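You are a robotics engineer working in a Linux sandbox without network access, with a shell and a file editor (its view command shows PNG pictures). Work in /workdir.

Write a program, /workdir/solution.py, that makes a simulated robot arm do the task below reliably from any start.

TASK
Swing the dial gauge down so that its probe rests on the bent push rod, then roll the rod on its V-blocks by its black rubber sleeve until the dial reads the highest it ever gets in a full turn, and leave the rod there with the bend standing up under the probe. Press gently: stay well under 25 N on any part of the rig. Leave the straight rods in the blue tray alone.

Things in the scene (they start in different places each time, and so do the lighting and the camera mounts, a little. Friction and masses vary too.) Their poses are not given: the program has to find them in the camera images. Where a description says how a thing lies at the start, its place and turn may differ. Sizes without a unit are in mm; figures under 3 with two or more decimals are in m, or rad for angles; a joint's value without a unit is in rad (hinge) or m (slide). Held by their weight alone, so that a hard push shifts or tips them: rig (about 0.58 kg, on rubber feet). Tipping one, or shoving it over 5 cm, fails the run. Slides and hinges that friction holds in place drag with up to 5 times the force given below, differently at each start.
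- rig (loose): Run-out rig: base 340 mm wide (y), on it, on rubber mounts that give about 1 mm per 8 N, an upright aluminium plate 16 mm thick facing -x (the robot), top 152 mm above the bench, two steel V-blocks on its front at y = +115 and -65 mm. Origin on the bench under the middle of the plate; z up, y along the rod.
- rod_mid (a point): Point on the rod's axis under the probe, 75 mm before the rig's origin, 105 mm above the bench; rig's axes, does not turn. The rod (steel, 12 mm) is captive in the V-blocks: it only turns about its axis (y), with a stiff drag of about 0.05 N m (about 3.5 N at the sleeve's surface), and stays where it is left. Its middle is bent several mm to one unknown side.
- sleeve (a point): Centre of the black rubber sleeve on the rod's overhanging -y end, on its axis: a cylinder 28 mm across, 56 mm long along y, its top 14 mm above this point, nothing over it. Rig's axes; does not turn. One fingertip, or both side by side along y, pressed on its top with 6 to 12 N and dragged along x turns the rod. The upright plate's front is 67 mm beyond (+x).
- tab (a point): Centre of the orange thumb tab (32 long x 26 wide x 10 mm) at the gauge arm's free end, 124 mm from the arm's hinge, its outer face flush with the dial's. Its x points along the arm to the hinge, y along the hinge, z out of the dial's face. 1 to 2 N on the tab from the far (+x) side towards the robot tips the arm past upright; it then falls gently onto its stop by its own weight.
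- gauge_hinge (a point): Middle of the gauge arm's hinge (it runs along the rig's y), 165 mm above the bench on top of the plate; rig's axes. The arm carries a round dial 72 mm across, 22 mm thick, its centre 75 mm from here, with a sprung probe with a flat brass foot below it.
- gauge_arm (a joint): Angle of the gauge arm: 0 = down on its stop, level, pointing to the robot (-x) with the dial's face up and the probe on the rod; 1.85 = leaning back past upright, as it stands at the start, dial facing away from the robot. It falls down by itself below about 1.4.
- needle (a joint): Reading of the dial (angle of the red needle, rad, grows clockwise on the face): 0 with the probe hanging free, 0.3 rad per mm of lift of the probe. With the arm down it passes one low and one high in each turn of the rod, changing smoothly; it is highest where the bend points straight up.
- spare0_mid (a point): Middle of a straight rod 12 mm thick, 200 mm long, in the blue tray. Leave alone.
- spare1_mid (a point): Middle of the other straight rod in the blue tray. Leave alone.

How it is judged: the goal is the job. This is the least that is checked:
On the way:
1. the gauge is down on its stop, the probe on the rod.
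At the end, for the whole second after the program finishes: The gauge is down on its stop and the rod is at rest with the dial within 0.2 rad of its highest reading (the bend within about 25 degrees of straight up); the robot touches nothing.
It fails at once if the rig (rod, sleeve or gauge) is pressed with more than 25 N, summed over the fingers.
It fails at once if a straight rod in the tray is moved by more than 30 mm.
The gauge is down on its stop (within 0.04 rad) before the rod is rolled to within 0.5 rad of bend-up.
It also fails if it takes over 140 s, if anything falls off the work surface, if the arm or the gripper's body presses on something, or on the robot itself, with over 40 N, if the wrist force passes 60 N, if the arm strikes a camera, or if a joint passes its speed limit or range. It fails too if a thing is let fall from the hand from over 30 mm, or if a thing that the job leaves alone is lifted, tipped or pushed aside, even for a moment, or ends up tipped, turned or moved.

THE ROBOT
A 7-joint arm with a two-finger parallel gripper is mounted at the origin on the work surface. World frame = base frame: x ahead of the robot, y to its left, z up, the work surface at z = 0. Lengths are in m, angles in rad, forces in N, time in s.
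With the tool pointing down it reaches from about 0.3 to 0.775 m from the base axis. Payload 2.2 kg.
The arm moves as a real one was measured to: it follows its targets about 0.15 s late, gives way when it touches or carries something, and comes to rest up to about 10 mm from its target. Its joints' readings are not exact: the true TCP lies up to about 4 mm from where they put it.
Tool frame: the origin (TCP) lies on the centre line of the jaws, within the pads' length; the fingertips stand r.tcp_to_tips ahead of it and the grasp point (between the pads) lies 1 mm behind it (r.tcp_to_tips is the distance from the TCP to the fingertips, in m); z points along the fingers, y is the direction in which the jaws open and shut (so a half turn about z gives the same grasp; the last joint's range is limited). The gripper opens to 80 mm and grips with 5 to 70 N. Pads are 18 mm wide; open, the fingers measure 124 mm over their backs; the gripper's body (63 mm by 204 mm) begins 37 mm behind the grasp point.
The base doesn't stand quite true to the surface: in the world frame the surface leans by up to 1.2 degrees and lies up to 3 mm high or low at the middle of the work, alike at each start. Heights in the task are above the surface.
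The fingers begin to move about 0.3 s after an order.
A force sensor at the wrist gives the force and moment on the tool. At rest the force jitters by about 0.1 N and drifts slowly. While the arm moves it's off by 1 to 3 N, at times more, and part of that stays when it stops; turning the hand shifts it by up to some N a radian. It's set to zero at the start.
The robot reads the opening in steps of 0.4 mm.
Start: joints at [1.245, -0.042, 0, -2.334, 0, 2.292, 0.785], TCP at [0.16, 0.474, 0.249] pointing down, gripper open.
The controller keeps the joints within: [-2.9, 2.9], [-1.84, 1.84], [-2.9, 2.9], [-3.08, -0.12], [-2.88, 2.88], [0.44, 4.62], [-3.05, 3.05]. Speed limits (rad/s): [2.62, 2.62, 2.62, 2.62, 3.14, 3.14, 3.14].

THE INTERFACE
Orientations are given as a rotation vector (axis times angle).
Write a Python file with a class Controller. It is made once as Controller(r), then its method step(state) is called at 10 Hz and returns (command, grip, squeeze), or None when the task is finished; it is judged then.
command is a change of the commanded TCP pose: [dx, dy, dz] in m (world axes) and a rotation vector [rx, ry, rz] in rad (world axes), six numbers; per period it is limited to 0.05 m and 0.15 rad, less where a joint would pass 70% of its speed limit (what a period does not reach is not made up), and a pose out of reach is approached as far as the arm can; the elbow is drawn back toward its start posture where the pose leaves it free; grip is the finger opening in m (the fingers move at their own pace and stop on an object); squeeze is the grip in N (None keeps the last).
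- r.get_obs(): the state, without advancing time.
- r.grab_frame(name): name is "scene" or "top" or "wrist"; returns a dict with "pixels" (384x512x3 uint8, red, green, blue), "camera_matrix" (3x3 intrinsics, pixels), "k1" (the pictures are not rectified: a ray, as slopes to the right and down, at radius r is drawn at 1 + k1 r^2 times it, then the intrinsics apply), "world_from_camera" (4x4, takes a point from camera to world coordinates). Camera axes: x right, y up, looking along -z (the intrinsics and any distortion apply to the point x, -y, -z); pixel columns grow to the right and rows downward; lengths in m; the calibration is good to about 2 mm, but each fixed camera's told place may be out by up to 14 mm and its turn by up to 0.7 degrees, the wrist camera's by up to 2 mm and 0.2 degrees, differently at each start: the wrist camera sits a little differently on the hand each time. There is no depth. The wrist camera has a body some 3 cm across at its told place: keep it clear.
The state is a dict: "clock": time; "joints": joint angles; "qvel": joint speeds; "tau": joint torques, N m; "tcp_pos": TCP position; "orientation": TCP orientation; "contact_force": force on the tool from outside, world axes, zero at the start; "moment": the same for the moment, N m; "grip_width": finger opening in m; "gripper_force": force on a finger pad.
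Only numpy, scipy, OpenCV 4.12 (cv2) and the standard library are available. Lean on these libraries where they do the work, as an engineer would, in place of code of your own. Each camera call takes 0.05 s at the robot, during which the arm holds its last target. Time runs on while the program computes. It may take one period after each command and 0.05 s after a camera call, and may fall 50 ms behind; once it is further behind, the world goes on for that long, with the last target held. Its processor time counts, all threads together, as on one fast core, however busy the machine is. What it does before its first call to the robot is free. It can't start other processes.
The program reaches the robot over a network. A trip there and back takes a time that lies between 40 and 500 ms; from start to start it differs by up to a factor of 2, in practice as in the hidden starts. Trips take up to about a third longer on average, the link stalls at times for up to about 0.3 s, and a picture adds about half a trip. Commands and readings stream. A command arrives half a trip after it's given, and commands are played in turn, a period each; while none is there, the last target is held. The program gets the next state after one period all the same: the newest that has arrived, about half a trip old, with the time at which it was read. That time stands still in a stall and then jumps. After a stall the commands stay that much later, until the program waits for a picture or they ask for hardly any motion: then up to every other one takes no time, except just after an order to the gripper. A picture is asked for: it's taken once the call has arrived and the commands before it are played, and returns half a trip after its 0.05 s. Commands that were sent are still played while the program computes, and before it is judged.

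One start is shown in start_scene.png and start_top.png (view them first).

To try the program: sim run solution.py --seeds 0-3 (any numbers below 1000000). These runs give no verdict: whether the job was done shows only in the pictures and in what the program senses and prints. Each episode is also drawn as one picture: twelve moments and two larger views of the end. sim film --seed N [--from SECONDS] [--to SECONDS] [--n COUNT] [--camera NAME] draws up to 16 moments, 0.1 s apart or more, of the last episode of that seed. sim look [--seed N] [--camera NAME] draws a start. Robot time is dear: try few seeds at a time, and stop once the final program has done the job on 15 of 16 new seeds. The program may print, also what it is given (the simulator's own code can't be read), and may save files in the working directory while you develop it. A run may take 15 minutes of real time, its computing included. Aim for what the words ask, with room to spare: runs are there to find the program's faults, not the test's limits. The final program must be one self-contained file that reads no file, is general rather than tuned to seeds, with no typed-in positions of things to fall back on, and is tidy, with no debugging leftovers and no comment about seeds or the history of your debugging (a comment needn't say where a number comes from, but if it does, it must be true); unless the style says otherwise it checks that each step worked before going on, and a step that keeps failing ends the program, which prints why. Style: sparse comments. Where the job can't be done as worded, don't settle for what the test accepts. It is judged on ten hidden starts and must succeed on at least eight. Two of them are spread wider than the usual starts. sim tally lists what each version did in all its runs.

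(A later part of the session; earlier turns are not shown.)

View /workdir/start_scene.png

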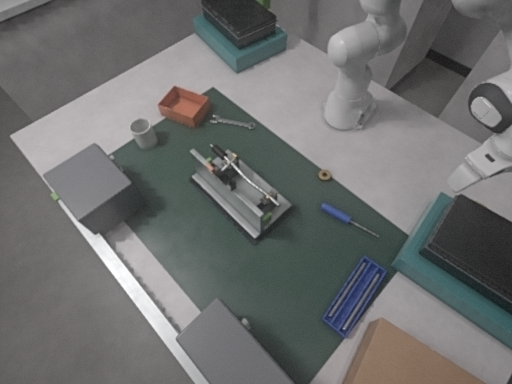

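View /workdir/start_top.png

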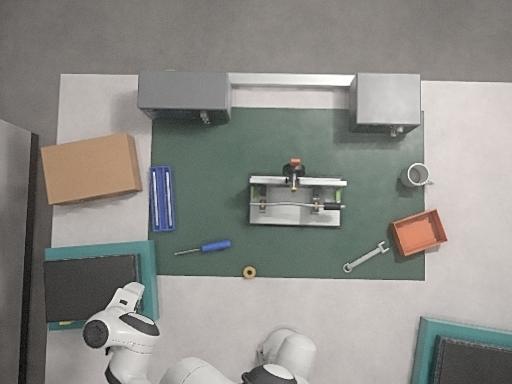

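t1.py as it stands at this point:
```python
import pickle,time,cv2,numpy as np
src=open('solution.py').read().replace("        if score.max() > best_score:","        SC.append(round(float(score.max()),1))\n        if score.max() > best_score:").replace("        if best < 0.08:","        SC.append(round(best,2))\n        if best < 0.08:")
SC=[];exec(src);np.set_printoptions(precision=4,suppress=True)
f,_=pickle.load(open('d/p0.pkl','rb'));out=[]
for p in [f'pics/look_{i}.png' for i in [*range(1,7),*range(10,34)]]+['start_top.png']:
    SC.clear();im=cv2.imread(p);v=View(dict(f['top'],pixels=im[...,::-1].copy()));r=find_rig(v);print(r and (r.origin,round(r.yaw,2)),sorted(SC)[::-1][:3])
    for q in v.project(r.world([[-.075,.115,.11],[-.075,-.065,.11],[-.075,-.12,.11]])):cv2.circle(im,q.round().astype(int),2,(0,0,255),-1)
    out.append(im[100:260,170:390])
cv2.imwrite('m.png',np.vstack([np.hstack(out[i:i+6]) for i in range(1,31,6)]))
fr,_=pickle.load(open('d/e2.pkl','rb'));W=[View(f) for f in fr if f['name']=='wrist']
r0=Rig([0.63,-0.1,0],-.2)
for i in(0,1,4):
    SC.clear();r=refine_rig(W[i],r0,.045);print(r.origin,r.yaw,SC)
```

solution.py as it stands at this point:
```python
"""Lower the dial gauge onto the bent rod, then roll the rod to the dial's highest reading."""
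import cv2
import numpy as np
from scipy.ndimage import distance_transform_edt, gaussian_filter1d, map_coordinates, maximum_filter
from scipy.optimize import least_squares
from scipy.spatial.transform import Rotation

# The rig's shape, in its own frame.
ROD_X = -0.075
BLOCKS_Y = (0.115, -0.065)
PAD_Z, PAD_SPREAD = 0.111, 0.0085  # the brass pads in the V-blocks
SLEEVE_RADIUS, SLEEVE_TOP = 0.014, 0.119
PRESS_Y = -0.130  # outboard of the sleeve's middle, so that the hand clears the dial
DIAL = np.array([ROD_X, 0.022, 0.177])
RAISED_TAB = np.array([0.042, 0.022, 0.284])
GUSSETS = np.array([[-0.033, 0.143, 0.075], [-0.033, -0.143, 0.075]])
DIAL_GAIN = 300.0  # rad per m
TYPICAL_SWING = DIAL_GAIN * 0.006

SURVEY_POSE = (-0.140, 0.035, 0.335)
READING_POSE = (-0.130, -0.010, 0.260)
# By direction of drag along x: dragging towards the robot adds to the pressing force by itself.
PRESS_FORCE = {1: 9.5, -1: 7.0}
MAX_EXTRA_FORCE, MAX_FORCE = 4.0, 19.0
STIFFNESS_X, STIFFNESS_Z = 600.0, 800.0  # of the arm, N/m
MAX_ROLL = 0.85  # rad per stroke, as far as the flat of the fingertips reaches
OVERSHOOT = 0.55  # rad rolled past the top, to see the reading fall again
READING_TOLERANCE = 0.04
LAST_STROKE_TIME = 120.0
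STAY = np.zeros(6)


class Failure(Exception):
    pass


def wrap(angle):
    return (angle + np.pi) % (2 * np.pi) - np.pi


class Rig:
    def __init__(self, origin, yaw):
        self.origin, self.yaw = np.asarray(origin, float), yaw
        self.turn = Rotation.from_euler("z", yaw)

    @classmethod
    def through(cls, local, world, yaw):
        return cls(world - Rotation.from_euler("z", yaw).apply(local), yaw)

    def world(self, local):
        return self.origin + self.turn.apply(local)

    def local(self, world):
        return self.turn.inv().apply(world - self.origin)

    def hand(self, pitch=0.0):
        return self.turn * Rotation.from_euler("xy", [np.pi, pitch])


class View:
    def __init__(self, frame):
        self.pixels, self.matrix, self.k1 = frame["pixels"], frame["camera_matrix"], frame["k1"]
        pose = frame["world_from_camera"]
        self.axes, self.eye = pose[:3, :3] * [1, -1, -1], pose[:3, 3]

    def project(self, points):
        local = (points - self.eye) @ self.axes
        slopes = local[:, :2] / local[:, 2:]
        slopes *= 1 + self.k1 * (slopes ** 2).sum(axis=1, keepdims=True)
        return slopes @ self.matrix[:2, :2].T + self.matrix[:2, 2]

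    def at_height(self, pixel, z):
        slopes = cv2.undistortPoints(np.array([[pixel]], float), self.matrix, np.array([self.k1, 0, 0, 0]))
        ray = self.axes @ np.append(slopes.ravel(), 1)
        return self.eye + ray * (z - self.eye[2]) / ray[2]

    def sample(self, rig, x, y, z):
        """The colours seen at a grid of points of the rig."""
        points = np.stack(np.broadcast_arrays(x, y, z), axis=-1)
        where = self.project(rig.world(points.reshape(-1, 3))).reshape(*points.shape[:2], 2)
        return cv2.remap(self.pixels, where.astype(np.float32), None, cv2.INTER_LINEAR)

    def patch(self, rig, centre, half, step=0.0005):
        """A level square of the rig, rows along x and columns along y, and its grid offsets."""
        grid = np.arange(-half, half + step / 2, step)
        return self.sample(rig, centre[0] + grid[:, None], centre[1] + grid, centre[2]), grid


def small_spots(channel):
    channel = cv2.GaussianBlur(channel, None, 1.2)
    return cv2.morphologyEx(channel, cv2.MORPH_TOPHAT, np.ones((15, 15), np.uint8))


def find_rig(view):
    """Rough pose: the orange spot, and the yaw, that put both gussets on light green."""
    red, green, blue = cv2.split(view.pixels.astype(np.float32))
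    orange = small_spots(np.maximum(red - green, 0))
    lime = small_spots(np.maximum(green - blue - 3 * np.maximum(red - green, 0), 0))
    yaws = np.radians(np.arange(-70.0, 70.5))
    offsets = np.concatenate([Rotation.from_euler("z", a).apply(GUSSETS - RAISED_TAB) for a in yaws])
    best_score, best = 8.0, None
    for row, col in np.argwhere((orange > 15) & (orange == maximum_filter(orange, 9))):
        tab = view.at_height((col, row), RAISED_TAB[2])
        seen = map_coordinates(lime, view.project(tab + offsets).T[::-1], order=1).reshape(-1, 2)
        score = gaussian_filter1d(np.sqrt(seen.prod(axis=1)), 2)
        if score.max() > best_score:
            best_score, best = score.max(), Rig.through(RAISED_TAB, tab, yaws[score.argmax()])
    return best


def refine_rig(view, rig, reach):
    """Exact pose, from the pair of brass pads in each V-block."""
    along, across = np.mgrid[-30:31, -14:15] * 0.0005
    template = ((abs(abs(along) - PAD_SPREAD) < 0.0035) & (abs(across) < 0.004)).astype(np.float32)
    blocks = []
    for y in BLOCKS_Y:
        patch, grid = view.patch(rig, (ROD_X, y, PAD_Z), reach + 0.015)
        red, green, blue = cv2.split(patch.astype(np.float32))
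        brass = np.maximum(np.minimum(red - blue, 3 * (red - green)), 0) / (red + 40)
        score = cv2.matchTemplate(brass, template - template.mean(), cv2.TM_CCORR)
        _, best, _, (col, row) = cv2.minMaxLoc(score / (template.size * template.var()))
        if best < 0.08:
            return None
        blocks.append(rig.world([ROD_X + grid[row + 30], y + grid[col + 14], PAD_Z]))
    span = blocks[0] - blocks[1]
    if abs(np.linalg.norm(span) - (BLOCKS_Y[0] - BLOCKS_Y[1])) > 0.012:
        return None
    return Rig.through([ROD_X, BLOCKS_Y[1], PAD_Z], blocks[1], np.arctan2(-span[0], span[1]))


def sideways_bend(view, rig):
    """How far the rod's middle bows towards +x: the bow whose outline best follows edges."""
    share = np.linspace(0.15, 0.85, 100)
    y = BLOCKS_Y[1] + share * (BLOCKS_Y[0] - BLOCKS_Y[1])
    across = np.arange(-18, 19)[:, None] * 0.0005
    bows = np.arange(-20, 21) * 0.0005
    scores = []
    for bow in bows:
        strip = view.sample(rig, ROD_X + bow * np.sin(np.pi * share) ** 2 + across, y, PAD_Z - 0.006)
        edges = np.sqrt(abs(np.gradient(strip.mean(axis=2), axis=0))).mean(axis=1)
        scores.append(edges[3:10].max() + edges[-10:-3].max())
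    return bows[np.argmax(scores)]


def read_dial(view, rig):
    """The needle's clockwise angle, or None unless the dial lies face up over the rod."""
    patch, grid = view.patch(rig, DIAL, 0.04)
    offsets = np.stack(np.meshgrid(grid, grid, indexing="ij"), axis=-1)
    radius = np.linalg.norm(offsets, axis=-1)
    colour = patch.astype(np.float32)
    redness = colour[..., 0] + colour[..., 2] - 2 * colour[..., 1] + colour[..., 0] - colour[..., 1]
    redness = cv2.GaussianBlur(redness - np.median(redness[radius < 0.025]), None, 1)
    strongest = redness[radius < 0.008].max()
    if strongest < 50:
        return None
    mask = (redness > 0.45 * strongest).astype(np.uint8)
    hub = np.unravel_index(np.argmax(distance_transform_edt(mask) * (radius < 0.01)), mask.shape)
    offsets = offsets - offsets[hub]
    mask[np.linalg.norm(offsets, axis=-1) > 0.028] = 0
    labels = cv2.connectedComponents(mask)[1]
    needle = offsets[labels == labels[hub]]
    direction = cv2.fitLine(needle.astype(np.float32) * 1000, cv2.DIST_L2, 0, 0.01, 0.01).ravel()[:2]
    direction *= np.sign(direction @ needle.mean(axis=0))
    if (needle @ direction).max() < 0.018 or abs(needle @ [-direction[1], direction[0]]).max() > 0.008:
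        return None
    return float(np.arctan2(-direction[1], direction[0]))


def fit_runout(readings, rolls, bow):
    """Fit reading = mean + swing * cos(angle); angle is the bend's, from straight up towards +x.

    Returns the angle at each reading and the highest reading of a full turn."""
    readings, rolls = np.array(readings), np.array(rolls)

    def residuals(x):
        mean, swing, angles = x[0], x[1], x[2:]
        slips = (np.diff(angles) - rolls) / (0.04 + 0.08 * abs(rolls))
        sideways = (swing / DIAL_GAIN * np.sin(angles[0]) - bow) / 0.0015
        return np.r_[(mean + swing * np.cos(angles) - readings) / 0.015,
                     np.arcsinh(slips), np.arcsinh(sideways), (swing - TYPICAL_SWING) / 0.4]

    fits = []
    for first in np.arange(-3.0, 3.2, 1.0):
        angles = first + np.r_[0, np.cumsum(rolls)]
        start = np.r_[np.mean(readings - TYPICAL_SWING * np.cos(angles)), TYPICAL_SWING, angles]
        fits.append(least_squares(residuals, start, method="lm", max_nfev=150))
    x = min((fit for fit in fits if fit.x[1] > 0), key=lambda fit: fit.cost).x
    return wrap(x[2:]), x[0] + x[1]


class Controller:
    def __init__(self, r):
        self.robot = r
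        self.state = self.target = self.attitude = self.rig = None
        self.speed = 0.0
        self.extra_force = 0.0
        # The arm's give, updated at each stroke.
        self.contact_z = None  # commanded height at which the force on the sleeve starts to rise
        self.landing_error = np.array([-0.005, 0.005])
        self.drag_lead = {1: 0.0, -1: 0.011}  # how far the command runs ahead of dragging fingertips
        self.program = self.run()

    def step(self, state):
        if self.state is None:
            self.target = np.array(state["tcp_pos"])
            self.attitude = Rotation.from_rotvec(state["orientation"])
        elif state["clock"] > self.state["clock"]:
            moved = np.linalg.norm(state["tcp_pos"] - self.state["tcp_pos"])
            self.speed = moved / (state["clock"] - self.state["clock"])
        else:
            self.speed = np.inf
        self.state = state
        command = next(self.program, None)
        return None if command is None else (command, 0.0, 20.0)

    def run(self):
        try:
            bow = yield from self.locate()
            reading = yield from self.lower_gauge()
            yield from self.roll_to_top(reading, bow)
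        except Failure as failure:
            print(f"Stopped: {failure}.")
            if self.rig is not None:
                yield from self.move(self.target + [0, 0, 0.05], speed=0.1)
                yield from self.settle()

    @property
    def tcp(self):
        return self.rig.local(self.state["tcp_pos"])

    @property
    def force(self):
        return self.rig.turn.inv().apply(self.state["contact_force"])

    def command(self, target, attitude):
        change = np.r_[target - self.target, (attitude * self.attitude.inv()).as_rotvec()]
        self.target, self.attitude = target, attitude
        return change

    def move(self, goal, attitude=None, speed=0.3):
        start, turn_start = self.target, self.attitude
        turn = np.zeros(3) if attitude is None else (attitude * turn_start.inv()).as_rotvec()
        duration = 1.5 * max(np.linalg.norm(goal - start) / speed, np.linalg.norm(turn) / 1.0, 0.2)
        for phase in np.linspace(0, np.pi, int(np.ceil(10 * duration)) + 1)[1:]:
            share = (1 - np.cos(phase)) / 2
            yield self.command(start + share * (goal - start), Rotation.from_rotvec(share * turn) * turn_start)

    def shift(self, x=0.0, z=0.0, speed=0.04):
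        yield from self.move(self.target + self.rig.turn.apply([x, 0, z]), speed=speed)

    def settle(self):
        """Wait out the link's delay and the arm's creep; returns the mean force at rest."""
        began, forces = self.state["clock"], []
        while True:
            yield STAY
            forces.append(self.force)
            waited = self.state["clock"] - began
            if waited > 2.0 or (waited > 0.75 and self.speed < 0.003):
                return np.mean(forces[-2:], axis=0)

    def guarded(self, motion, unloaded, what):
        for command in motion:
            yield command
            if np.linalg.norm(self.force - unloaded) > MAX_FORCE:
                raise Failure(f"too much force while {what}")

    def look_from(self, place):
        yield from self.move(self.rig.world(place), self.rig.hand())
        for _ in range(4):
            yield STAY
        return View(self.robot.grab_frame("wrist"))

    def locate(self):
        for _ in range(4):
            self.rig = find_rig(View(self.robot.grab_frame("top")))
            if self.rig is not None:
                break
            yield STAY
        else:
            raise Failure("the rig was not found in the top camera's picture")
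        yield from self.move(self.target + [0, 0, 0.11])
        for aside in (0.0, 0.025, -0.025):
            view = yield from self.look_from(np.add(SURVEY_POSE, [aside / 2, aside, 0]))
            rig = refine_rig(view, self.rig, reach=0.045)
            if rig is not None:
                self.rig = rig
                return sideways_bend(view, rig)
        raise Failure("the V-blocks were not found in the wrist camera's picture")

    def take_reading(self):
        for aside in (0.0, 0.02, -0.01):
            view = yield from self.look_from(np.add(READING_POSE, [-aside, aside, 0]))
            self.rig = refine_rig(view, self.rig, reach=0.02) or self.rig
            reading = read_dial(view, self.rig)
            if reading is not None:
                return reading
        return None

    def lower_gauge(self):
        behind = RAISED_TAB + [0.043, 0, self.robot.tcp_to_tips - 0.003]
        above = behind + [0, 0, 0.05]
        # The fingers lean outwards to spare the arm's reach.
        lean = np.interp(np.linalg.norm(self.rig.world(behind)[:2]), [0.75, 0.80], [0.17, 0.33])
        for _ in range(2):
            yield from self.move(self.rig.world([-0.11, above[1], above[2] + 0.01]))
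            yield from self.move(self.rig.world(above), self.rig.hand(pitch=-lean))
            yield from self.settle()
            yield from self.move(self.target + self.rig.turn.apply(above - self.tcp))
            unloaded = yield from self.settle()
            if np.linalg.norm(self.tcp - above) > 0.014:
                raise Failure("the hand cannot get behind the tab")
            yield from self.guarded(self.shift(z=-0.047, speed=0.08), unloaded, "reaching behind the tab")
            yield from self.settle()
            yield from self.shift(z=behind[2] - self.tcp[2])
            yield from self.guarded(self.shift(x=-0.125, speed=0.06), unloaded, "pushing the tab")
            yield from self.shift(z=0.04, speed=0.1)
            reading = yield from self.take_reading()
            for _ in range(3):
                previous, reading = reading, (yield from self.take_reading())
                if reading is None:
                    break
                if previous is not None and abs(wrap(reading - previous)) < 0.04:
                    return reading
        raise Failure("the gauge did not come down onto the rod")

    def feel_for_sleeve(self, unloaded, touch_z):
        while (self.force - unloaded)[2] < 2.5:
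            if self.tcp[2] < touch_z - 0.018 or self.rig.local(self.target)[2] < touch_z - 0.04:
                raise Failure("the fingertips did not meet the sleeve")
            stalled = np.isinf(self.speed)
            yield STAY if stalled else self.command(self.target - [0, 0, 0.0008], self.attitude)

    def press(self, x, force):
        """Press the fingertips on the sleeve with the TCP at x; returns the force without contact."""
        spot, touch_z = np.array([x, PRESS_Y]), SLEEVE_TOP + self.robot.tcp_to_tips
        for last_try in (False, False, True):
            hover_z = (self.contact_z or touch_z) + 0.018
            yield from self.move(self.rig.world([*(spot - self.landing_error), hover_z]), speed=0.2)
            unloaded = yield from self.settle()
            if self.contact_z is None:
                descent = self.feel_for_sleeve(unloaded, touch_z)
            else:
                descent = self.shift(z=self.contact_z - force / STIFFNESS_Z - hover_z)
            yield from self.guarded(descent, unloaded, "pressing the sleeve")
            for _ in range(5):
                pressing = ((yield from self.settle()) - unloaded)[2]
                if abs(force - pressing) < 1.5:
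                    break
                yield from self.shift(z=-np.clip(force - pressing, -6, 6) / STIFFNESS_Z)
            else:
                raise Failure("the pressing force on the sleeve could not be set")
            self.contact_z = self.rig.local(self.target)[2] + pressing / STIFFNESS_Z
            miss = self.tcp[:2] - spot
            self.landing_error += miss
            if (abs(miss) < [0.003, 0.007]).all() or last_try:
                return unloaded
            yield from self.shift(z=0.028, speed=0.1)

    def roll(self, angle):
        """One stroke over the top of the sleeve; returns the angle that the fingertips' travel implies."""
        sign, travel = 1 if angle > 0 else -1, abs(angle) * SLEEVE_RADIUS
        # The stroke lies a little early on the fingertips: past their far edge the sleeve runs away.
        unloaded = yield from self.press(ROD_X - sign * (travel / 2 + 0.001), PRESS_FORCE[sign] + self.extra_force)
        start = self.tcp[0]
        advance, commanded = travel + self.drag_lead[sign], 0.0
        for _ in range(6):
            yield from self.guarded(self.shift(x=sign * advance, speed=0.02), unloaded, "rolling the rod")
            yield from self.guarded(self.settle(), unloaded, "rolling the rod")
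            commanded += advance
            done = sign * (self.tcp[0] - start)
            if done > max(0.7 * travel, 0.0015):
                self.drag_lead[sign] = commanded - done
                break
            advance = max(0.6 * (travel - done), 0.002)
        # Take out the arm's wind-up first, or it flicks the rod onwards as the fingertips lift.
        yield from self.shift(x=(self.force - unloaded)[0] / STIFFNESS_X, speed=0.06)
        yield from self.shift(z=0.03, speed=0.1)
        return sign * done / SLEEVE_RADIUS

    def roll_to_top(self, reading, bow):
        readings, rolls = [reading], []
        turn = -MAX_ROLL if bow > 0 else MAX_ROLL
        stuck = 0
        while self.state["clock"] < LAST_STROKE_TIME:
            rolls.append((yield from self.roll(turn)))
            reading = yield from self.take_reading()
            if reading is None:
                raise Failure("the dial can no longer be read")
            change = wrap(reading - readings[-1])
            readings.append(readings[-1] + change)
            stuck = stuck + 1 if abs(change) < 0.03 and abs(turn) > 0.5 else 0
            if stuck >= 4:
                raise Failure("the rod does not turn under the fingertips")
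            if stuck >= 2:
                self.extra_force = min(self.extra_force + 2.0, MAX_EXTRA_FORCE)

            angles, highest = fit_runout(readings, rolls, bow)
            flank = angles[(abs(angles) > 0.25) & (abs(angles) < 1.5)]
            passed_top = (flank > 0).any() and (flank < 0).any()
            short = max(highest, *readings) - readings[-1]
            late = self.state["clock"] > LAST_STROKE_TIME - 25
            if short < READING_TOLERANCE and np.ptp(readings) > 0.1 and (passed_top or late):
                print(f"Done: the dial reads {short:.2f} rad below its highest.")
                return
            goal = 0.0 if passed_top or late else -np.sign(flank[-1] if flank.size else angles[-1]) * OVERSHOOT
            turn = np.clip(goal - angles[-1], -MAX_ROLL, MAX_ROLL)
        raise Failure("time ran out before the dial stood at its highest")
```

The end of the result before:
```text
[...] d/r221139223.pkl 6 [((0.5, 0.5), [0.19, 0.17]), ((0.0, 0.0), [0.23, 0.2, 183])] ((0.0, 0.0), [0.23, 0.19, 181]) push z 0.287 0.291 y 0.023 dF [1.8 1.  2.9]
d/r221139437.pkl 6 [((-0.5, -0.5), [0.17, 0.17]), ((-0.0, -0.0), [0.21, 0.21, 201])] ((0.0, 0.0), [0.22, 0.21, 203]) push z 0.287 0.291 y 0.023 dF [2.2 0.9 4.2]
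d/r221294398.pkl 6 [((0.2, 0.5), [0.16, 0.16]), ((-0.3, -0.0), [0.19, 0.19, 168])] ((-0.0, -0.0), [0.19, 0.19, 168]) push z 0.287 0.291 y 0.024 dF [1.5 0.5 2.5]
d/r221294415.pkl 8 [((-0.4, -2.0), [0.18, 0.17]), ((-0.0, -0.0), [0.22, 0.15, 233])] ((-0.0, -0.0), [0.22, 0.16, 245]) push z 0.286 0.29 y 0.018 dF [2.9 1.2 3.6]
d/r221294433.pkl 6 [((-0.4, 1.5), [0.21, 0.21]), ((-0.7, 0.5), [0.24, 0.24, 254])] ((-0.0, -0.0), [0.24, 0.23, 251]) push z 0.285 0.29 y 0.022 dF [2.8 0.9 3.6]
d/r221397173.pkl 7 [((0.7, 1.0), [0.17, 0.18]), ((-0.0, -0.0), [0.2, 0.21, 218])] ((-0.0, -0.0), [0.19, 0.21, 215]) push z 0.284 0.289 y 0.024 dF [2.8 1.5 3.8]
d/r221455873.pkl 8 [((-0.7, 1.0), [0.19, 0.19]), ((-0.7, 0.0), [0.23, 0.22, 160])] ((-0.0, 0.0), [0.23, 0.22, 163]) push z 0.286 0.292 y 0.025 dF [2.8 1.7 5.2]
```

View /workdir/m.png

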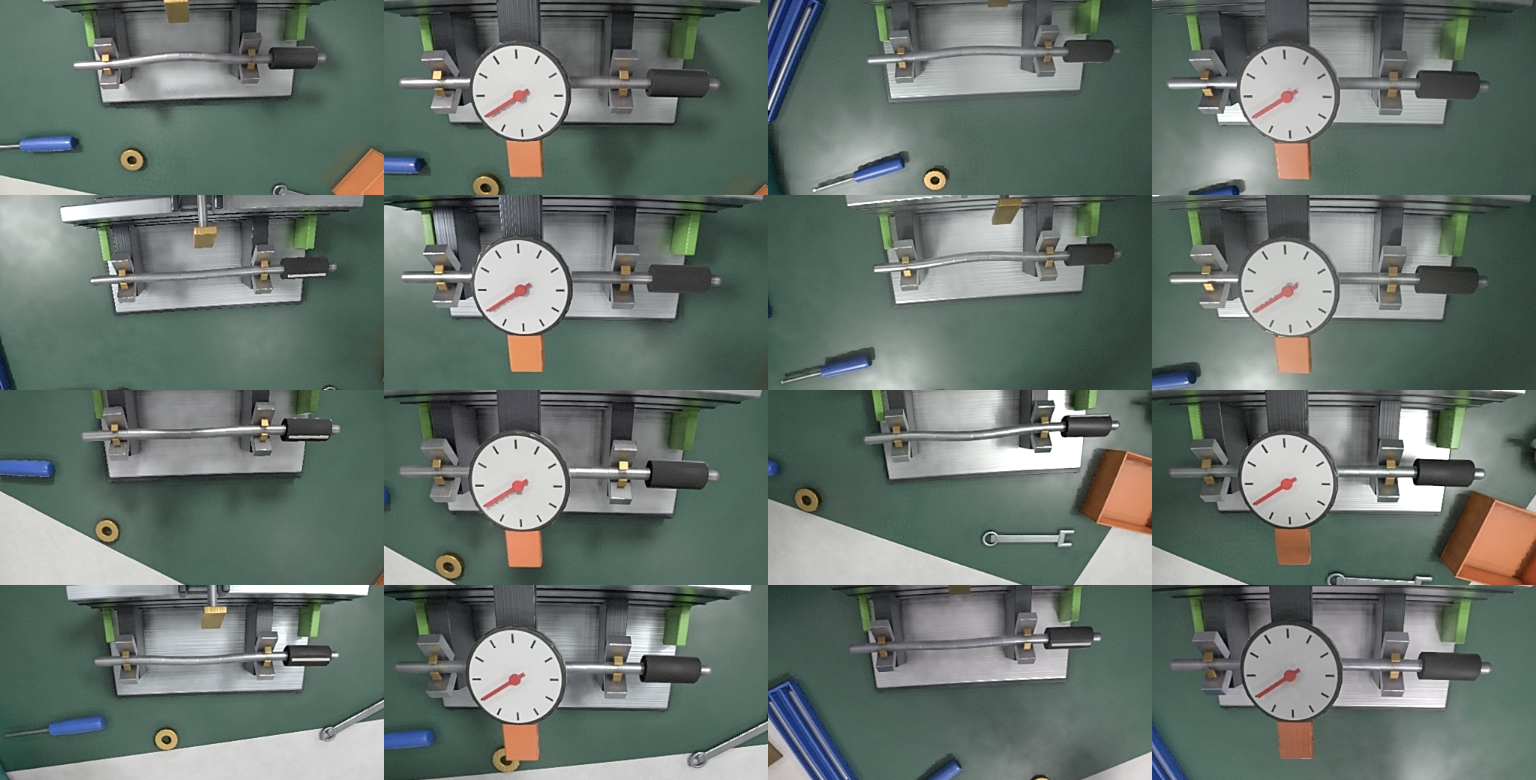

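```bash
cd /workdir; python3 - <<'E'
s=open('solution.py').read()
def rep(a,b):
    global s
    assert s.count(a)==1,a
    s=s.replace(a,b)
a=s.index("    along, across = np.mgrid");b=s.index("    span = blocks[0]")
s=s[:a]+'''    step = 0.0005
    spread = round(PAD_SPREAD / step)
    blocks = []
    for y in BLOCKS_Y:
        patch, grid = view.patch(rig, (ROD_X, y, PAD_Z), reach + 0.012, step)
        red, green, blue = cv2.split(patch.astype(np.float32))
        brass = np.maximum(red - blue - 3 * np.maximum(green - red, 0), 0) / (red + 40)
        pad = cv2.GaussianBlur(brass, None, 0.002 / step) - cv2.GaussianBlur(brass, None, 0.006 / step)
        pad = np.maximum(pad, 0)
        _, best, _, (col, row) = cv2.minMaxLoc(np.sqrt(pad[2 * spread:] * pad[:-2 * spread]))
        if best < 0.06:
            return None
        blocks.append(rig.world([ROD_X + grid[row + spread], y + grid[col], PAD_Z]))
'''+s[b:]
rep("SURVEY_POSE = (-0.140,","SURVEY_POSE = (-0.128,")
rep("    redness = colour[..., 0] + colour[..., 2] - 2 * colour[..., 1] + colour[..., 0] - colour[..., 1]\n","    redness = patch @ np.float32([2, -3, 1])  # strong on red, weaker on orange, nil on grey\n")
rep("    colour = patch.astype(np.float32)\n","")
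rep('''print(f"Done: the dial reads {short:.2f} rad below its highest.")''','''print(f"Done: needle at {reading % (2 * np.pi):.2f} rad, {short:.2f} below its highest; "
                      f"bend {np.degrees(angles[-1]):.0f} degrees from upright after {len(rolls)} strokes.")''')
open('solution.py','w').write(s)
E
cat > t3.py <<'E'
import pickle,glob,sys,cv2,numpy as np
src=open('solution.py').read().replace("        if best < 0.06:","        SC.append(round(best,2))\n        if best < 0.06:")
SC=[];exec(src);np.set_printoptions(precision=1,suppress=True,linewidth=200);rng=np.random.default_rng(0)
for p in sorted(glob.glob('d/r*.pkl')):
    fr,log,(o,yaw)=pickle.load(open(p,'rb'));R=Rig(o,yaw);W=[f for f in fr if f['name']=='wrist'];E=[];SC.clear();bad=0
    for i,f in enumerate(W):
      for k in range(6):
        m=.032 if i==0 else .012
        g=Rig(o+np.r_[rng.uniform(-m,m,2),0],yaw+rng.uniform(-m,m)*2);r=refine_rig(View(f),g,.045 if i==0 else .02)
        if r is None:bad+=1
        else:E.append(R.local(r.world([-.075,-.13,0]))[:2]*1e3+[75,130])
    print(p,bad,np.mean(E,0),np.abs(E).max(0),min(SC),max(SC),[round(read_dial(View(f),R),2) for f in W[1:]])
    SC.clear();refine_rig(View(W[0]),Rig(o+R.turn.apply([0,-.1,0]),yaw),.045);print('  false',SC)
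E
python3 t3.py
```

```text
d/r221139150.pkl 0 [0.4 0.2] [0.9 1.1] 0.17 0.2 [2.67, -2.4, -2.14, -2.2, 2.88, -2.55, -2.11]
  false [0.0]
d/r221139223.pkl 0 [0.2 0.2] [0.7 1. ] 0.15 0.2 [1.14, -2.19, 2.14, -2.37, -2.1]
  false [0.0]
d/r221139437.pkl 0 [-0.2  0.2] [0.6 0.8] 0.17 0.2 [0.75, 2.92, -2.3, -2.45, -2.11]
  false [0.1, 0.0]
d/r221294398.pkl 0 [-0.1  0. ] [0.4 0.7] 0.15 0.17 [-3.11, -3.11, -2.26, -2.25, -2.1]
  false [0.0]
d/r221294415.pkl 0 [-1.1 -1.3] [1.5 1.8] 0.17 0.2 [0.74, 0.74, 1.46, 2.88, -2.23, -2.33, -2.1]
  false [0.0]
d/r221294433.pkl 0 [-0.5  0.2] [0.9 1.3] 0.18 0.2 [-3.07, -3.07, -2.2, -2.29, -2.1]
  false [0.0]
d/r221397173.pkl 0 [ 0.1 -0.1] [0.4 0.6] 0.17 0.2 [1.12, 1.12, 2.45, -2.42, -2.18, -2.1]
  false [0.09, 0.0]
d/r221455873.pkl 0 [-0.3 -0.1] [0.9 0.6] 0.18 0.2 [0.78, 0.77, 1.82, -2.85, -2.11, -2.39, -2.12]
  false [0.0]
```

```bash
cd /workdir; sed -i 's/if best < 0.06:/if best < 0.08:/' solution.py; sed -n '1,32p;170,420p' solution.py; sim run solution.py --seeds 2000-2007
```

```text
"""Lower the dial gauge onto the bent rod, then roll the rod to the dial's highest reading."""
import cv2
import numpy as np
from scipy.ndimage import distance_transform_edt, gaussian_filter1d, map_coordinates, maximum_filter
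from scipy.optimize import least_squares
from scipy.spatial.transform import Rotation

# The rig's shape, in its own frame.
ROD_X = -0.075
BLOCKS_Y = (0.115, -0.065)
PAD_Z, PAD_SPREAD = 0.111, 0.0085  # the brass pads in the V-blocks
SLEEVE_RADIUS, SLEEVE_TOP = 0.014, 0.119
PRESS_Y = -0.130  # outboard of the sleeve's middle, so that the hand clears the dial
DIAL = np.array([ROD_X, 0.022, 0.177])
RAISED_TAB = np.array([0.042, 0.022, 0.284])
GUSSETS = np.array([[-0.033, 0.143, 0.075], [-0.033, -0.143, 0.075]])
DIAL_GAIN = 300.0  # rad per m
TYPICAL_SWING = DIAL_GAIN * 0.006

SURVEY_POSE = (-0.128, 0.035, 0.335)
READING_POSE = (-0.130, -0.010, 0.260)
# By direction of drag along x: dragging towards the robot adds to the pressing force by itself.
PRESS_FORCE = {1: 9.5, -1: 7.0}
MAX_EXTRA_FORCE, MAX_FORCE = 4.0, 19.0
STIFFNESS_X, STIFFNESS_Z = 600.0, 800.0  # of the arm, N/m
MAX_ROLL = 0.85  # rad per stroke, as far as the flat of the fingertips reaches
OVERSHOOT = 0.55  # rad rolled past the top, to see the reading fall again
READING_TOLERANCE = 0.04
LAST_STROKE_TIME = 120.0
STAY = np.zeros(6)


    """Fit reading = mean + swing * cos(angle); angle is the bend's, from straight up towards +x.

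    Returns the angle at each reading and the highest reading of a full turn."""
    readings, rolls = np.array(readings), np.array(rolls)

    def residuals(x):
        mean, swing, angles = x[0], x[1], x[2:]
        slips = (np.diff(angles) - rolls) / (0.04 + 0.08 * abs(rolls))
        sideways = (swing / DIAL_GAIN * np.sin(angles[0]) - bow) / 0.0015
        return np.r_[(mean + swing * np.cos(angles) - readings) / 0.015,
                     np.arcsinh(slips), np.arcsinh(sideways), (swing - TYPICAL_SWING) / 0.4]

    fits = []
    for first in np.arange(-3.0, 3.2, 1.0):
        angles = first + np.r_[0, np.cumsum(rolls)]
        start = np.r_[np.mean(readings - TYPICAL_SWING * np.cos(angles)), TYPICAL_SWING, angles]
        fits.append(least_squares(residuals, start, method="lm", max_nfev=150))
    x = min((fit for fit in fits if fit.x[1] > 0), key=lambda fit: fit.cost).x
    return wrap(x[2:]), x[0] + x[1]


class Controller:
    def __init__(self, r):
        self.robot = r
        self.state = self.target = self.attitude = self.rig = None
        self.speed = 0.0
        self.extra_force = 0.0
        # The arm's give, updated at each stroke.
        self.contact_z = None  # commanded height at which the force on the sleeve starts to rise
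        self.landing_error = np.array([-0.005, 0.005])
        self.drag_lead = {1: 0.0, -1: 0.011}  # how far the command runs ahead of dragging fingertips
        self.program = self.run()

    def step(self, state):
        if self.state is None:
            self.target = np.array(state["tcp_pos"])
            self.attitude = Rotation.from_rotvec(state["orientation"])
        elif state["clock"] > self.state["clock"]:
            moved = np.linalg.norm(state["tcp_pos"] - self.state["tcp_pos"])
            self.speed = moved / (state["clock"] - self.state["clock"])
        else:
            self.speed = np.inf
        self.state = state
        command = next(self.program, None)
        return None if command is None else (command, 0.0, 20.0)

    def run(self):
        try:
            bow = yield from self.locate()
            reading = yield from self.lower_gauge()
            yield from self.roll_to_top(reading, bow)
        except Failure as failure:
            print(f"Stopped: {failure}.")
            if self.rig is not None:
                yield from self.move(self.target + [0, 0, 0.05], speed=0.1)
                yield from self.settle()

    @property
    def tcp(self):
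        return self.rig.local(self.state["tcp_pos"])

    @property
    def force(self):
        return self.rig.turn.inv().apply(self.state["contact_force"])

    def command(self, target, attitude):
        change = np.r_[target - self.target, (attitude * self.attitude.inv()).as_rotvec()]
        self.target, self.attitude = target, attitude
        return change

    def move(self, goal, attitude=None, speed=0.3):
        start, turn_start = self.target, self.attitude
        turn = np.zeros(3) if attitude is None else (attitude * turn_start.inv()).as_rotvec()
        duration = 1.5 * max(np.linalg.norm(goal - start) / speed, np.linalg.norm(turn) / 1.0, 0.2)
        for phase in np.linspace(0, np.pi, int(np.ceil(10 * duration)) + 1)[1:]:
            share = (1 - np.cos(phase)) / 2
            yield self.command(start + share * (goal - start), Rotation.from_rotvec(share * turn) * turn_start)

    def shift(self, x=0.0, z=0.0, speed=0.04):
        yield from self.move(self.target + self.rig.turn.apply([x, 0, z]), speed=speed)

    def settle(self):
        """Wait out the link's delay and the arm's creep; returns the mean force at rest."""
        began, forces = self.state["clock"], []
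        while True:
            yield STAY
            forces.append(self.force)
            waited = self.state["clock"] - began
            if waited > 2.0 or (waited > 0.75 and self.speed < 0.003):
                return np.mean(forces[-2:], axis=0)

    def guarded(self, motion, unloaded, what):
        for command in motion:
            yield command
            if np.linalg.norm(self.force - unloaded) > MAX_FORCE:
                raise Failure(f"too much force while {what}")

    def look_from(self, place):
        yield from self.move(self.rig.world(place), self.rig.hand())
        for _ in range(4):
            yield STAY
        return View(self.robot.grab_frame("wrist"))

    def locate(self):
        for _ in range(4):
            self.rig = find_rig(View(self.robot.grab_frame("top")))
            if self.rig is not None:
                break
            yield STAY
        else:
            raise Failure("the rig was not found in the top camera's picture")
        yield from self.move(self.target + [0, 0, 0.11])
        for aside in (0.0, 0.025, -0.025):
            view = yield from self.look_from(np.add(SURVEY_POSE, [aside / 2, aside, 0]))
            rig = refine_rig(view, self.rig, reach=0.045)
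            if rig is not None:
                self.rig = rig
                return sideways_bend(view, rig)
        raise Failure("the V-blocks were not found in the wrist camera's picture")

    def take_reading(self):
        for aside in (0.0, 0.02, -0.01):
            view = yield from self.look_from(np.add(READING_POSE, [-aside, aside, 0]))
            self.rig = refine_rig(view, self.rig, reach=0.02) or self.rig
            reading = read_dial(view, self.rig)
            if reading is not None:
                return reading
        return None

    def lower_gauge(self):
        behind = RAISED_TAB + [0.043, 0, self.robot.tcp_to_tips - 0.003]
        above = behind + [0, 0, 0.05]
        # The fingers lean outwards to spare the arm's reach.
        lean = np.interp(np.linalg.norm(self.rig.world(behind)[:2]), [0.75, 0.80], [0.17, 0.33])
        for _ in range(2):
            yield from self.move(self.rig.world([-0.11, above[1], above[2] + 0.01]))
            yield from self.move(self.rig.world(above), self.rig.hand(pitch=-lean))
            yield from self.settle()
            yield from self.move(self.target + self.rig.turn.apply(above - self.tcp))
            unloaded = yield from self.settle()
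            if np.linalg.norm(self.tcp - above) > 0.014:
                raise Failure("the hand cannot get behind the tab")
            yield from self.guarded(self.shift(z=-0.047, speed=0.08), unloaded, "reaching behind the tab")
            yield from self.settle()
            yield from self.shift(z=behind[2] - self.tcp[2])
            yield from self.guarded(self.shift(x=-0.125, speed=0.06), unloaded, "pushing the tab")
            yield from self.shift(z=0.04, speed=0.1)
            reading = yield from self.take_reading()
            for _ in range(3):
                previous, reading = reading, (yield from self.take_reading())
                if reading is None:
                    break
                if previous is not None and abs(wrap(reading - previous)) < 0.04:
                    return reading
        raise Failure("the gauge did not come down onto the rod")

    def feel_for_sleeve(self, unloaded, touch_z):
        while (self.force - unloaded)[2] < 2.5:
            if self.tcp[2] < touch_z - 0.018 or self.rig.local(self.target)[2] < touch_z - 0.04:
                raise Failure("the fingertips did not meet the sleeve")
            stalled = np.isinf(self.speed)
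            yield STAY if stalled else self.command(self.target - [0, 0, 0.0008], self.attitude)

    def press(self, x, force):
        """Press the fingertips on the sleeve with the TCP at x; returns the force without contact."""
        spot, touch_z = np.array([x, PRESS_Y]), SLEEVE_TOP + self.robot.tcp_to_tips
        for last_try in (False, False, True):
            hover_z = (self.contact_z or touch_z) + 0.018
            yield from self.move(self.rig.world([*(spot - self.landing_error), hover_z]), speed=0.2)
            unloaded = yield from self.settle()
            if self.contact_z is None:
                descent = self.feel_for_sleeve(unloaded, touch_z)
            else:
                descent = self.shift(z=self.contact_z - force / STIFFNESS_Z - hover_z)
            yield from self.guarded(descent, unloaded, "pressing the sleeve")
            for _ in range(5):
                pressing = ((yield from self.settle()) - unloaded)[2]
                if abs(force - pressing) < 1.5:
                    break
                yield from self.shift(z=-np.clip(force - pressing, -6, 6) / STIFFNESS_Z)
            else:
                raise Failure("the pressing force on the sleeve could not be set")
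            self.contact_z = self.rig.local(self.target)[2] + pressing / STIFFNESS_Z
            miss = self.tcp[:2] - spot
            self.landing_error += miss
            if (abs(miss) < [0.003, 0.007]).all() or last_try:
                return unloaded
            yield from self.shift(z=0.028, speed=0.1)

    def roll(self, angle):
        """One stroke over the top of the sleeve; returns the angle that the fingertips' travel implies."""
        sign, travel = 1 if angle > 0 else -1, abs(angle) * SLEEVE_RADIUS
        # The stroke lies a little early on the fingertips: past their far edge the sleeve runs away.
        unloaded = yield from self.press(ROD_X - sign * (travel / 2 + 0.001), PRESS_FORCE[sign] + self.extra_force)
        start = self.tcp[0]
        advance, commanded = travel + self.drag_lead[sign], 0.0
        for _ in range(6):
            yield from self.guarded(self.shift(x=sign * advance, speed=0.02), unloaded, "rolling the rod")
            yield from self.guarded(self.settle(), unloaded, "rolling the rod")
            commanded += advance
            done = sign * (self.tcp[0] - start)
            if done > max(0.7 * travel, 0.0015):
                self.drag_lead[sign] = commanded - done
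                break
            advance = max(0.6 * (travel - done), 0.002)
        # Take out the arm's wind-up first, or it flicks the rod onwards as the fingertips lift.
        yield from self.shift(x=(self.force - unloaded)[0] / STIFFNESS_X, speed=0.06)
        yield from self.shift(z=0.03, speed=0.1)
        return sign * done / SLEEVE_RADIUS

    def roll_to_top(self, reading, bow):
        readings, rolls = [reading], []
        turn = -MAX_ROLL if bow > 0 else MAX_ROLL
        stuck = 0
        while self.state["clock"] < LAST_STROKE_TIME:
            rolls.append((yield from self.roll(turn)))
            reading = yield from self.take_reading()
            if reading is None:
                raise Failure("the dial can no longer be read")
            change = wrap(reading - readings[-1])
            readings.append(readings[-1] + change)
            stuck = stuck + 1 if abs(change) < 0.03 and abs(turn) > 0.5 else 0
            if stuck >= 4:
                raise Failure("the rod does not turn under the fingertips")
            if stuck >= 2:
                self.extra_force = min(self.extra_force + 2.0, MAX_EXTRA_FORCE)

            angles, highest = fit_runout(readings, rolls, bow)
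            flank = angles[(abs(angles) > 0.25) & (abs(angles) < 1.5)]
            passed_top = (flank > 0).any() and (flank < 0).any()
            short = max(highest, *readings) - readings[-1]
            late = self.state["clock"] > LAST_STROKE_TIME - 25
            if short < READING_TOLERANCE and np.ptp(readings) > 0.1 and (passed_top or late):
                print(f"Done: needle at {reading % (2 * np.pi):.2f} rad, {short:.2f} below its highest; "
                      f"bend {np.degrees(angles[-1]):.0f} degrees from upright after {len(rolls)} strokes.")
                return
            goal = 0.0 if passed_top or late else -np.sign(flank[-1] if flank.size else angles[-1]) * OVERSHOOT
            turn = np.clip(goal - angles[-1], -MAX_ROLL, MAX_ROLL)
        raise Failure("time ran out before the dial stood at its highest")
seed 2000: ran (72.11 s)
  peaks (forces smoothed over 0.04 s; joint_speed as a share of its limit): {'wrist_N': 11.4, 'joint_speed': 0.32}
  printed:
    Done: needle at 4.16 rad, 0.02 below its highest; bend 6 degrees from upright after 5 strokes.
seed 2001: ran (71.33 s)
  peaks (forces smoothed over 0.04 s; joint_speed as a share of its limit): {'wrist_N': 14.52, 'joint_speed': 0.37}
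  printed:
    Done: needle at 4.18 rad, 0.01 below its highest; bend 4 degrees from upright after 5 strokes.
seed 2002: ran (54.41 s)
  peaks (forces smoothed over 0.04 s; joint_speed as a share of its limit): {'wrist_N': 15.92, 'joint_speed': 0.39}
  printed:
    Done: needle at 4.18 rad, 0.00 below its highest; bend 1 degrees from upright after 3 strokes.
seed 2003: ran (68.51 s)
  peaks (forces smoothed over 0.04 s; joint_speed as a share of its limit): {'wrist_N': 12.1, 'joint_speed': 0.29}
  printed:
    Done: needle at 4.18 rad, 0.01 below its highest; bend -4 degrees from upright after 5 strokes.
seed 2004: ran (87.87 s)
  peaks (forces smoothed over 0.04 s; joint_speed as a share of its limit): {'wrist_N': 13.42, 'joint_speed': 0.37}
  printed:
    Done: needle at 4.18 rad, 0.01 below its highest; bend -5 degrees from upright after 7 strokes.
seed 2005: ran (50.38 s)
  peaks (forces smoothed over 0.04 s; joint_speed as a share of its limit): {'wrist_N': 13.49, 'joint_speed': 0.34}
  printed:
    Done: needle at 4.18 rad, 0.00 below its highest; bend -4 degrees from upright after 3 strokes.
seed 2006: ran (61.91 s)
  peaks (forces smoothed over 0.04 s; joint_speed as a share of its limit): {'wrist_N': 12.26, 'joint_speed': 0.37}
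  printed:
    Done: needle at 4.16 rad, 0.01 below its highest; bend 6 degrees from upright after 4 strokes.
seed 2007: ran (71.42 s)
  peaks (forces smoothed over 0.04 s; joint_speed as a share of its limit): {'wrist_N': 12.22, 'joint_speed': 0.34}
  printed:
    Done: needle at 4.18 rad, 0.00 below its highest; bend -3 degrees from upright after 5 strokes.
seed 2000 drawn, picture: /workdir/pics/film_20_2000.png
seed 2001 drawn, picture: /workdir/pics/film_20_2001.png
seed 2002 drawn, picture: /workdir/pics/film_20_2002.png
seed 2003 drawn, picture: /workdir/pics/film_20_2003.png
seed 2004 drawn, picture: /workdir/pics/film_20_2004.png
seed 2005 drawn, picture: /workdir/pics/film_20_2005.png
seed 2006 drawn, picture: /workdir/pics/film_20_2006.png
seed 2007 drawn, picture: /workdir/pics/film_20_2007.png
8 run
```

```bash
cd /workdir; sim run solution.py --seeds 2008-2015 | grep -v drawn; sim tally | tail -8; python3 - <<'E'
import cv2,glob,numpy as np
w=[];t=[]
for s in range(2000,2016):
    im=cv2.imread(sorted(glob.glob(f'pics/film_*_{s}.png'))[-1]);w.append(cv2.resize(im[675:1000,:600],None,fx=.65,fy=.65,interpolation=cv2.INTER_AREA))
    t.append(np.hstack([im[:225,:300],im[450:675,900:]]))
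cv2.imwrite('m.png',np.vstack([np.hstack(w[i:i+4]) for i in range(0,16,4)]))
cv2.imwrite('z.png',np.vstack([np.hstack(t[i:i+3]+[t[0]*0]*(3-len(t[i:i+3]))) for i in range(0,16,3)]))
E
```

View /workdir/m.png

View /workdir/z.png

```text
seed 2008: ran (92.63 s)
  peaks (forces smoothed over 0.04 s; joint_speed as a share of its limit): {'wrist_N': 14.47, 'joint_speed': 0.36}
  printed:
    Done: needle at 4.18 rad, 0.01 below its highest; bend -4 degrees from upright after 7 strokes.
seed 2009: ran (73.56 s)
  peaks (forces smoothed over 0.04 s; joint_speed as a share of its limit): {'wrist_N': 13.84, 'joint_speed': 0.35}
  printed:
    Done: needle at 4.18 rad, 0.01 below its highest; bend -4 degrees from upright after 5 strokes.
seed 2010: ran (62.54 s)
  peaks (forces smoothed over 0.04 s; joint_speed as a share of its limit): {'wrist_N': 12.29, 'joint_speed': 0.37}
  printed:
    Done: needle at 4.18 rad, 0.01 below its highest; bend 4 degrees from upright after 4 strokes.
seed 2011: ran (71.11 s)
  peaks (forces smoothed over 0.04 s; joint_speed as a share of its limit): {'wrist_N': 12.45, 'joint_speed': 0.33}
  printed:
    Done: needle at 4.17 rad, 0.01 below its highest; bend 4 degrees from upright after 5 strokes.
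seed 2012: ran (72.63 s)
  peaks (forces smoothed over 0.04 s; joint_speed as a share of its limit): {'wrist_N': 12.37, 'joint_speed': 0.36}
  printed:
    Done: needle at 4.18 rad, 0.00 below its highest; bend -4 degrees from upright after 5 strokes.
seed 2013: ran (63.11 s)
  peaks (forces smoothed over 0.04 s; joint_speed as a share of its limit): {'wrist_N': 14.56, 'joint_speed': 0.35}
  printed:
    Done: needle at 4.17 rad, 0.01 below its highest; bend -5 degrees from upright after 4 strokes.
seed 2014: ran (59.52 s)
  peaks (forces smoothed over 0.04 s; joint_speed as a share of its limit): {'wrist_N': 12.06, 'joint_speed': 0.35}
  printed:
    Done: needle at 4.16 rad, 0.01 below its highest; bend 5 degrees from upright after 4 strokes.
seed 2015: ran (50.08 s)
  peaks (forces smoothed over 0.04 s; joint_speed as a share of its limit): {'wrist_N': 12.37, 'joint_speed': 0.35}
  printed:
    Done: needle at 4.18 rad, 0.01 below its highest; bend -6 degrees from upright after 3 strokes.
8 run
version 1, p0.py: 1 runs, on seeds 0; peak wrist force 0 N, highest fall 0 mm, largest shift of a thing to be left alone 0 mm
version 2, x.py: 1 runs, on seeds 0; peak wrist force 2 N, highest fall 0 mm, largest shift of a thing to be left alone 0 mm
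version 3, x.py: 1 runs, on seeds 0; peak wrist force 12 N, highest fall 0 mm, largest shift of a thing to be left alone 0 mm
version 4, x.py: 3 runs, on seeds 1-3; peak wrist force 15 N, highest fall 0 mm, largest shift of a thing to be left alone 0 mm
version 5, x.py: 3 runs, on seeds 103,110,121; peak wrist force 15 N, highest fall 0 mm, largest shift of a thing to be left alone 0 mm
version 6, x.py: 2 runs, on seeds 100,102; peak wrist force 12 N, highest fall 0 mm, largest shift of a thing to be left alone 0 mm
version 7, x2.py: 1 runs, on seeds 4; peak wrist force 12 N, highest fall 0 mm, largest shift of a thing to be left alone 0 mm
version 8, solution.py as it stands: 16 runs, on seeds 2000-2015; peak wrist force 16 N, highest fall 0 mm, largest shift of a thing to be left alone 0 mm
```

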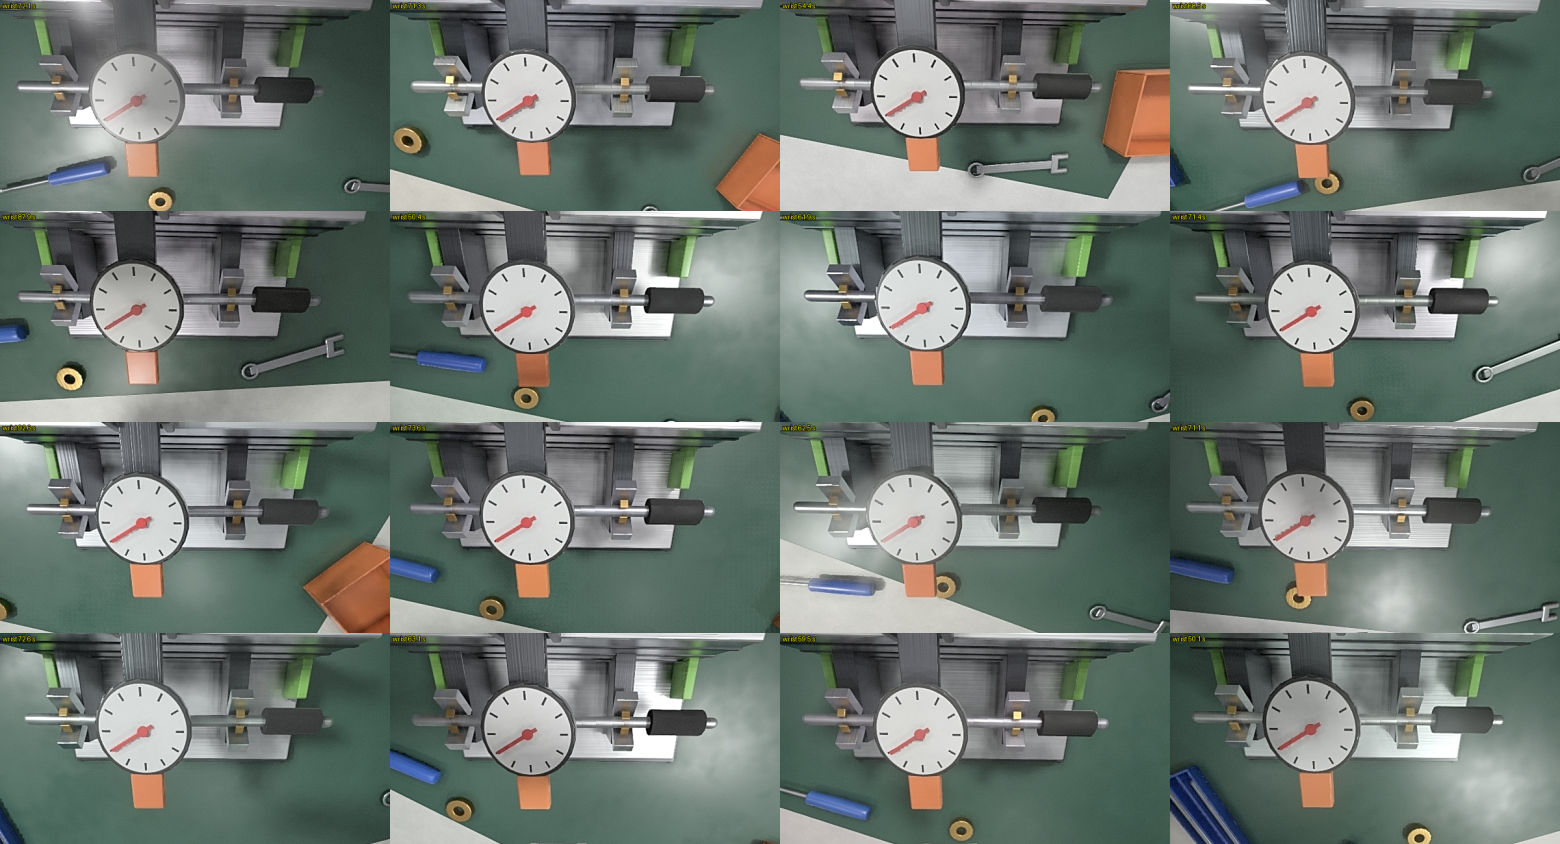

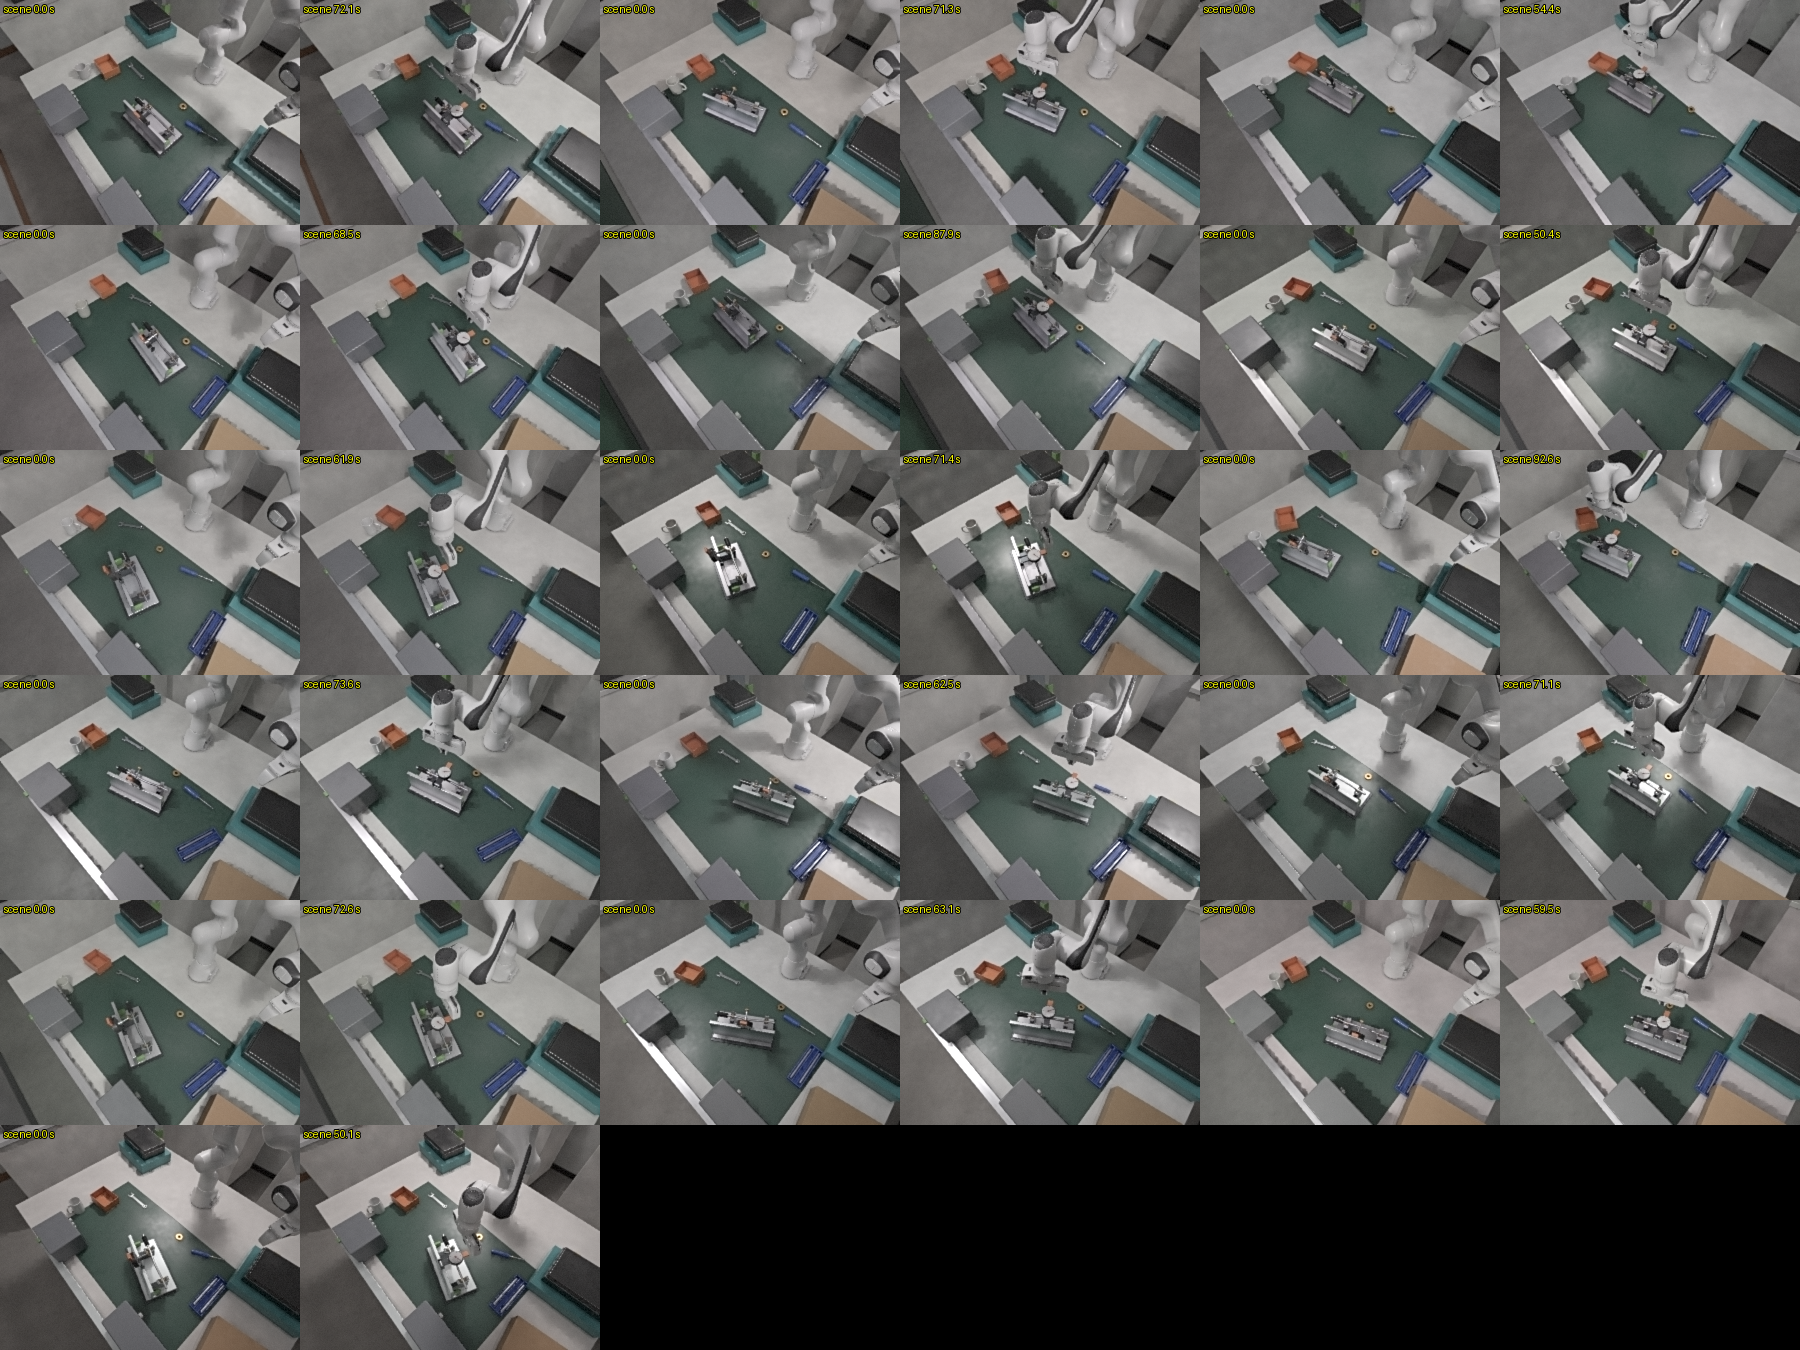

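```bash
cd /workdir; rm -rf d __pycache__ base.py dev.py e1.py e2.py p0.py pl.py t1.py t2.py t3.py x.py x2.py m.png z.png; ls; sim tally | tail -1
```

```text
pics
solution.py
start_scene.png
start_top.png
version 8, solution.py as it stands: 16 runs, on seeds 2000-2015; peak wrist force 16 N, highest fall 0 mm, largest shift of a thing to be left alone 0 mm
```

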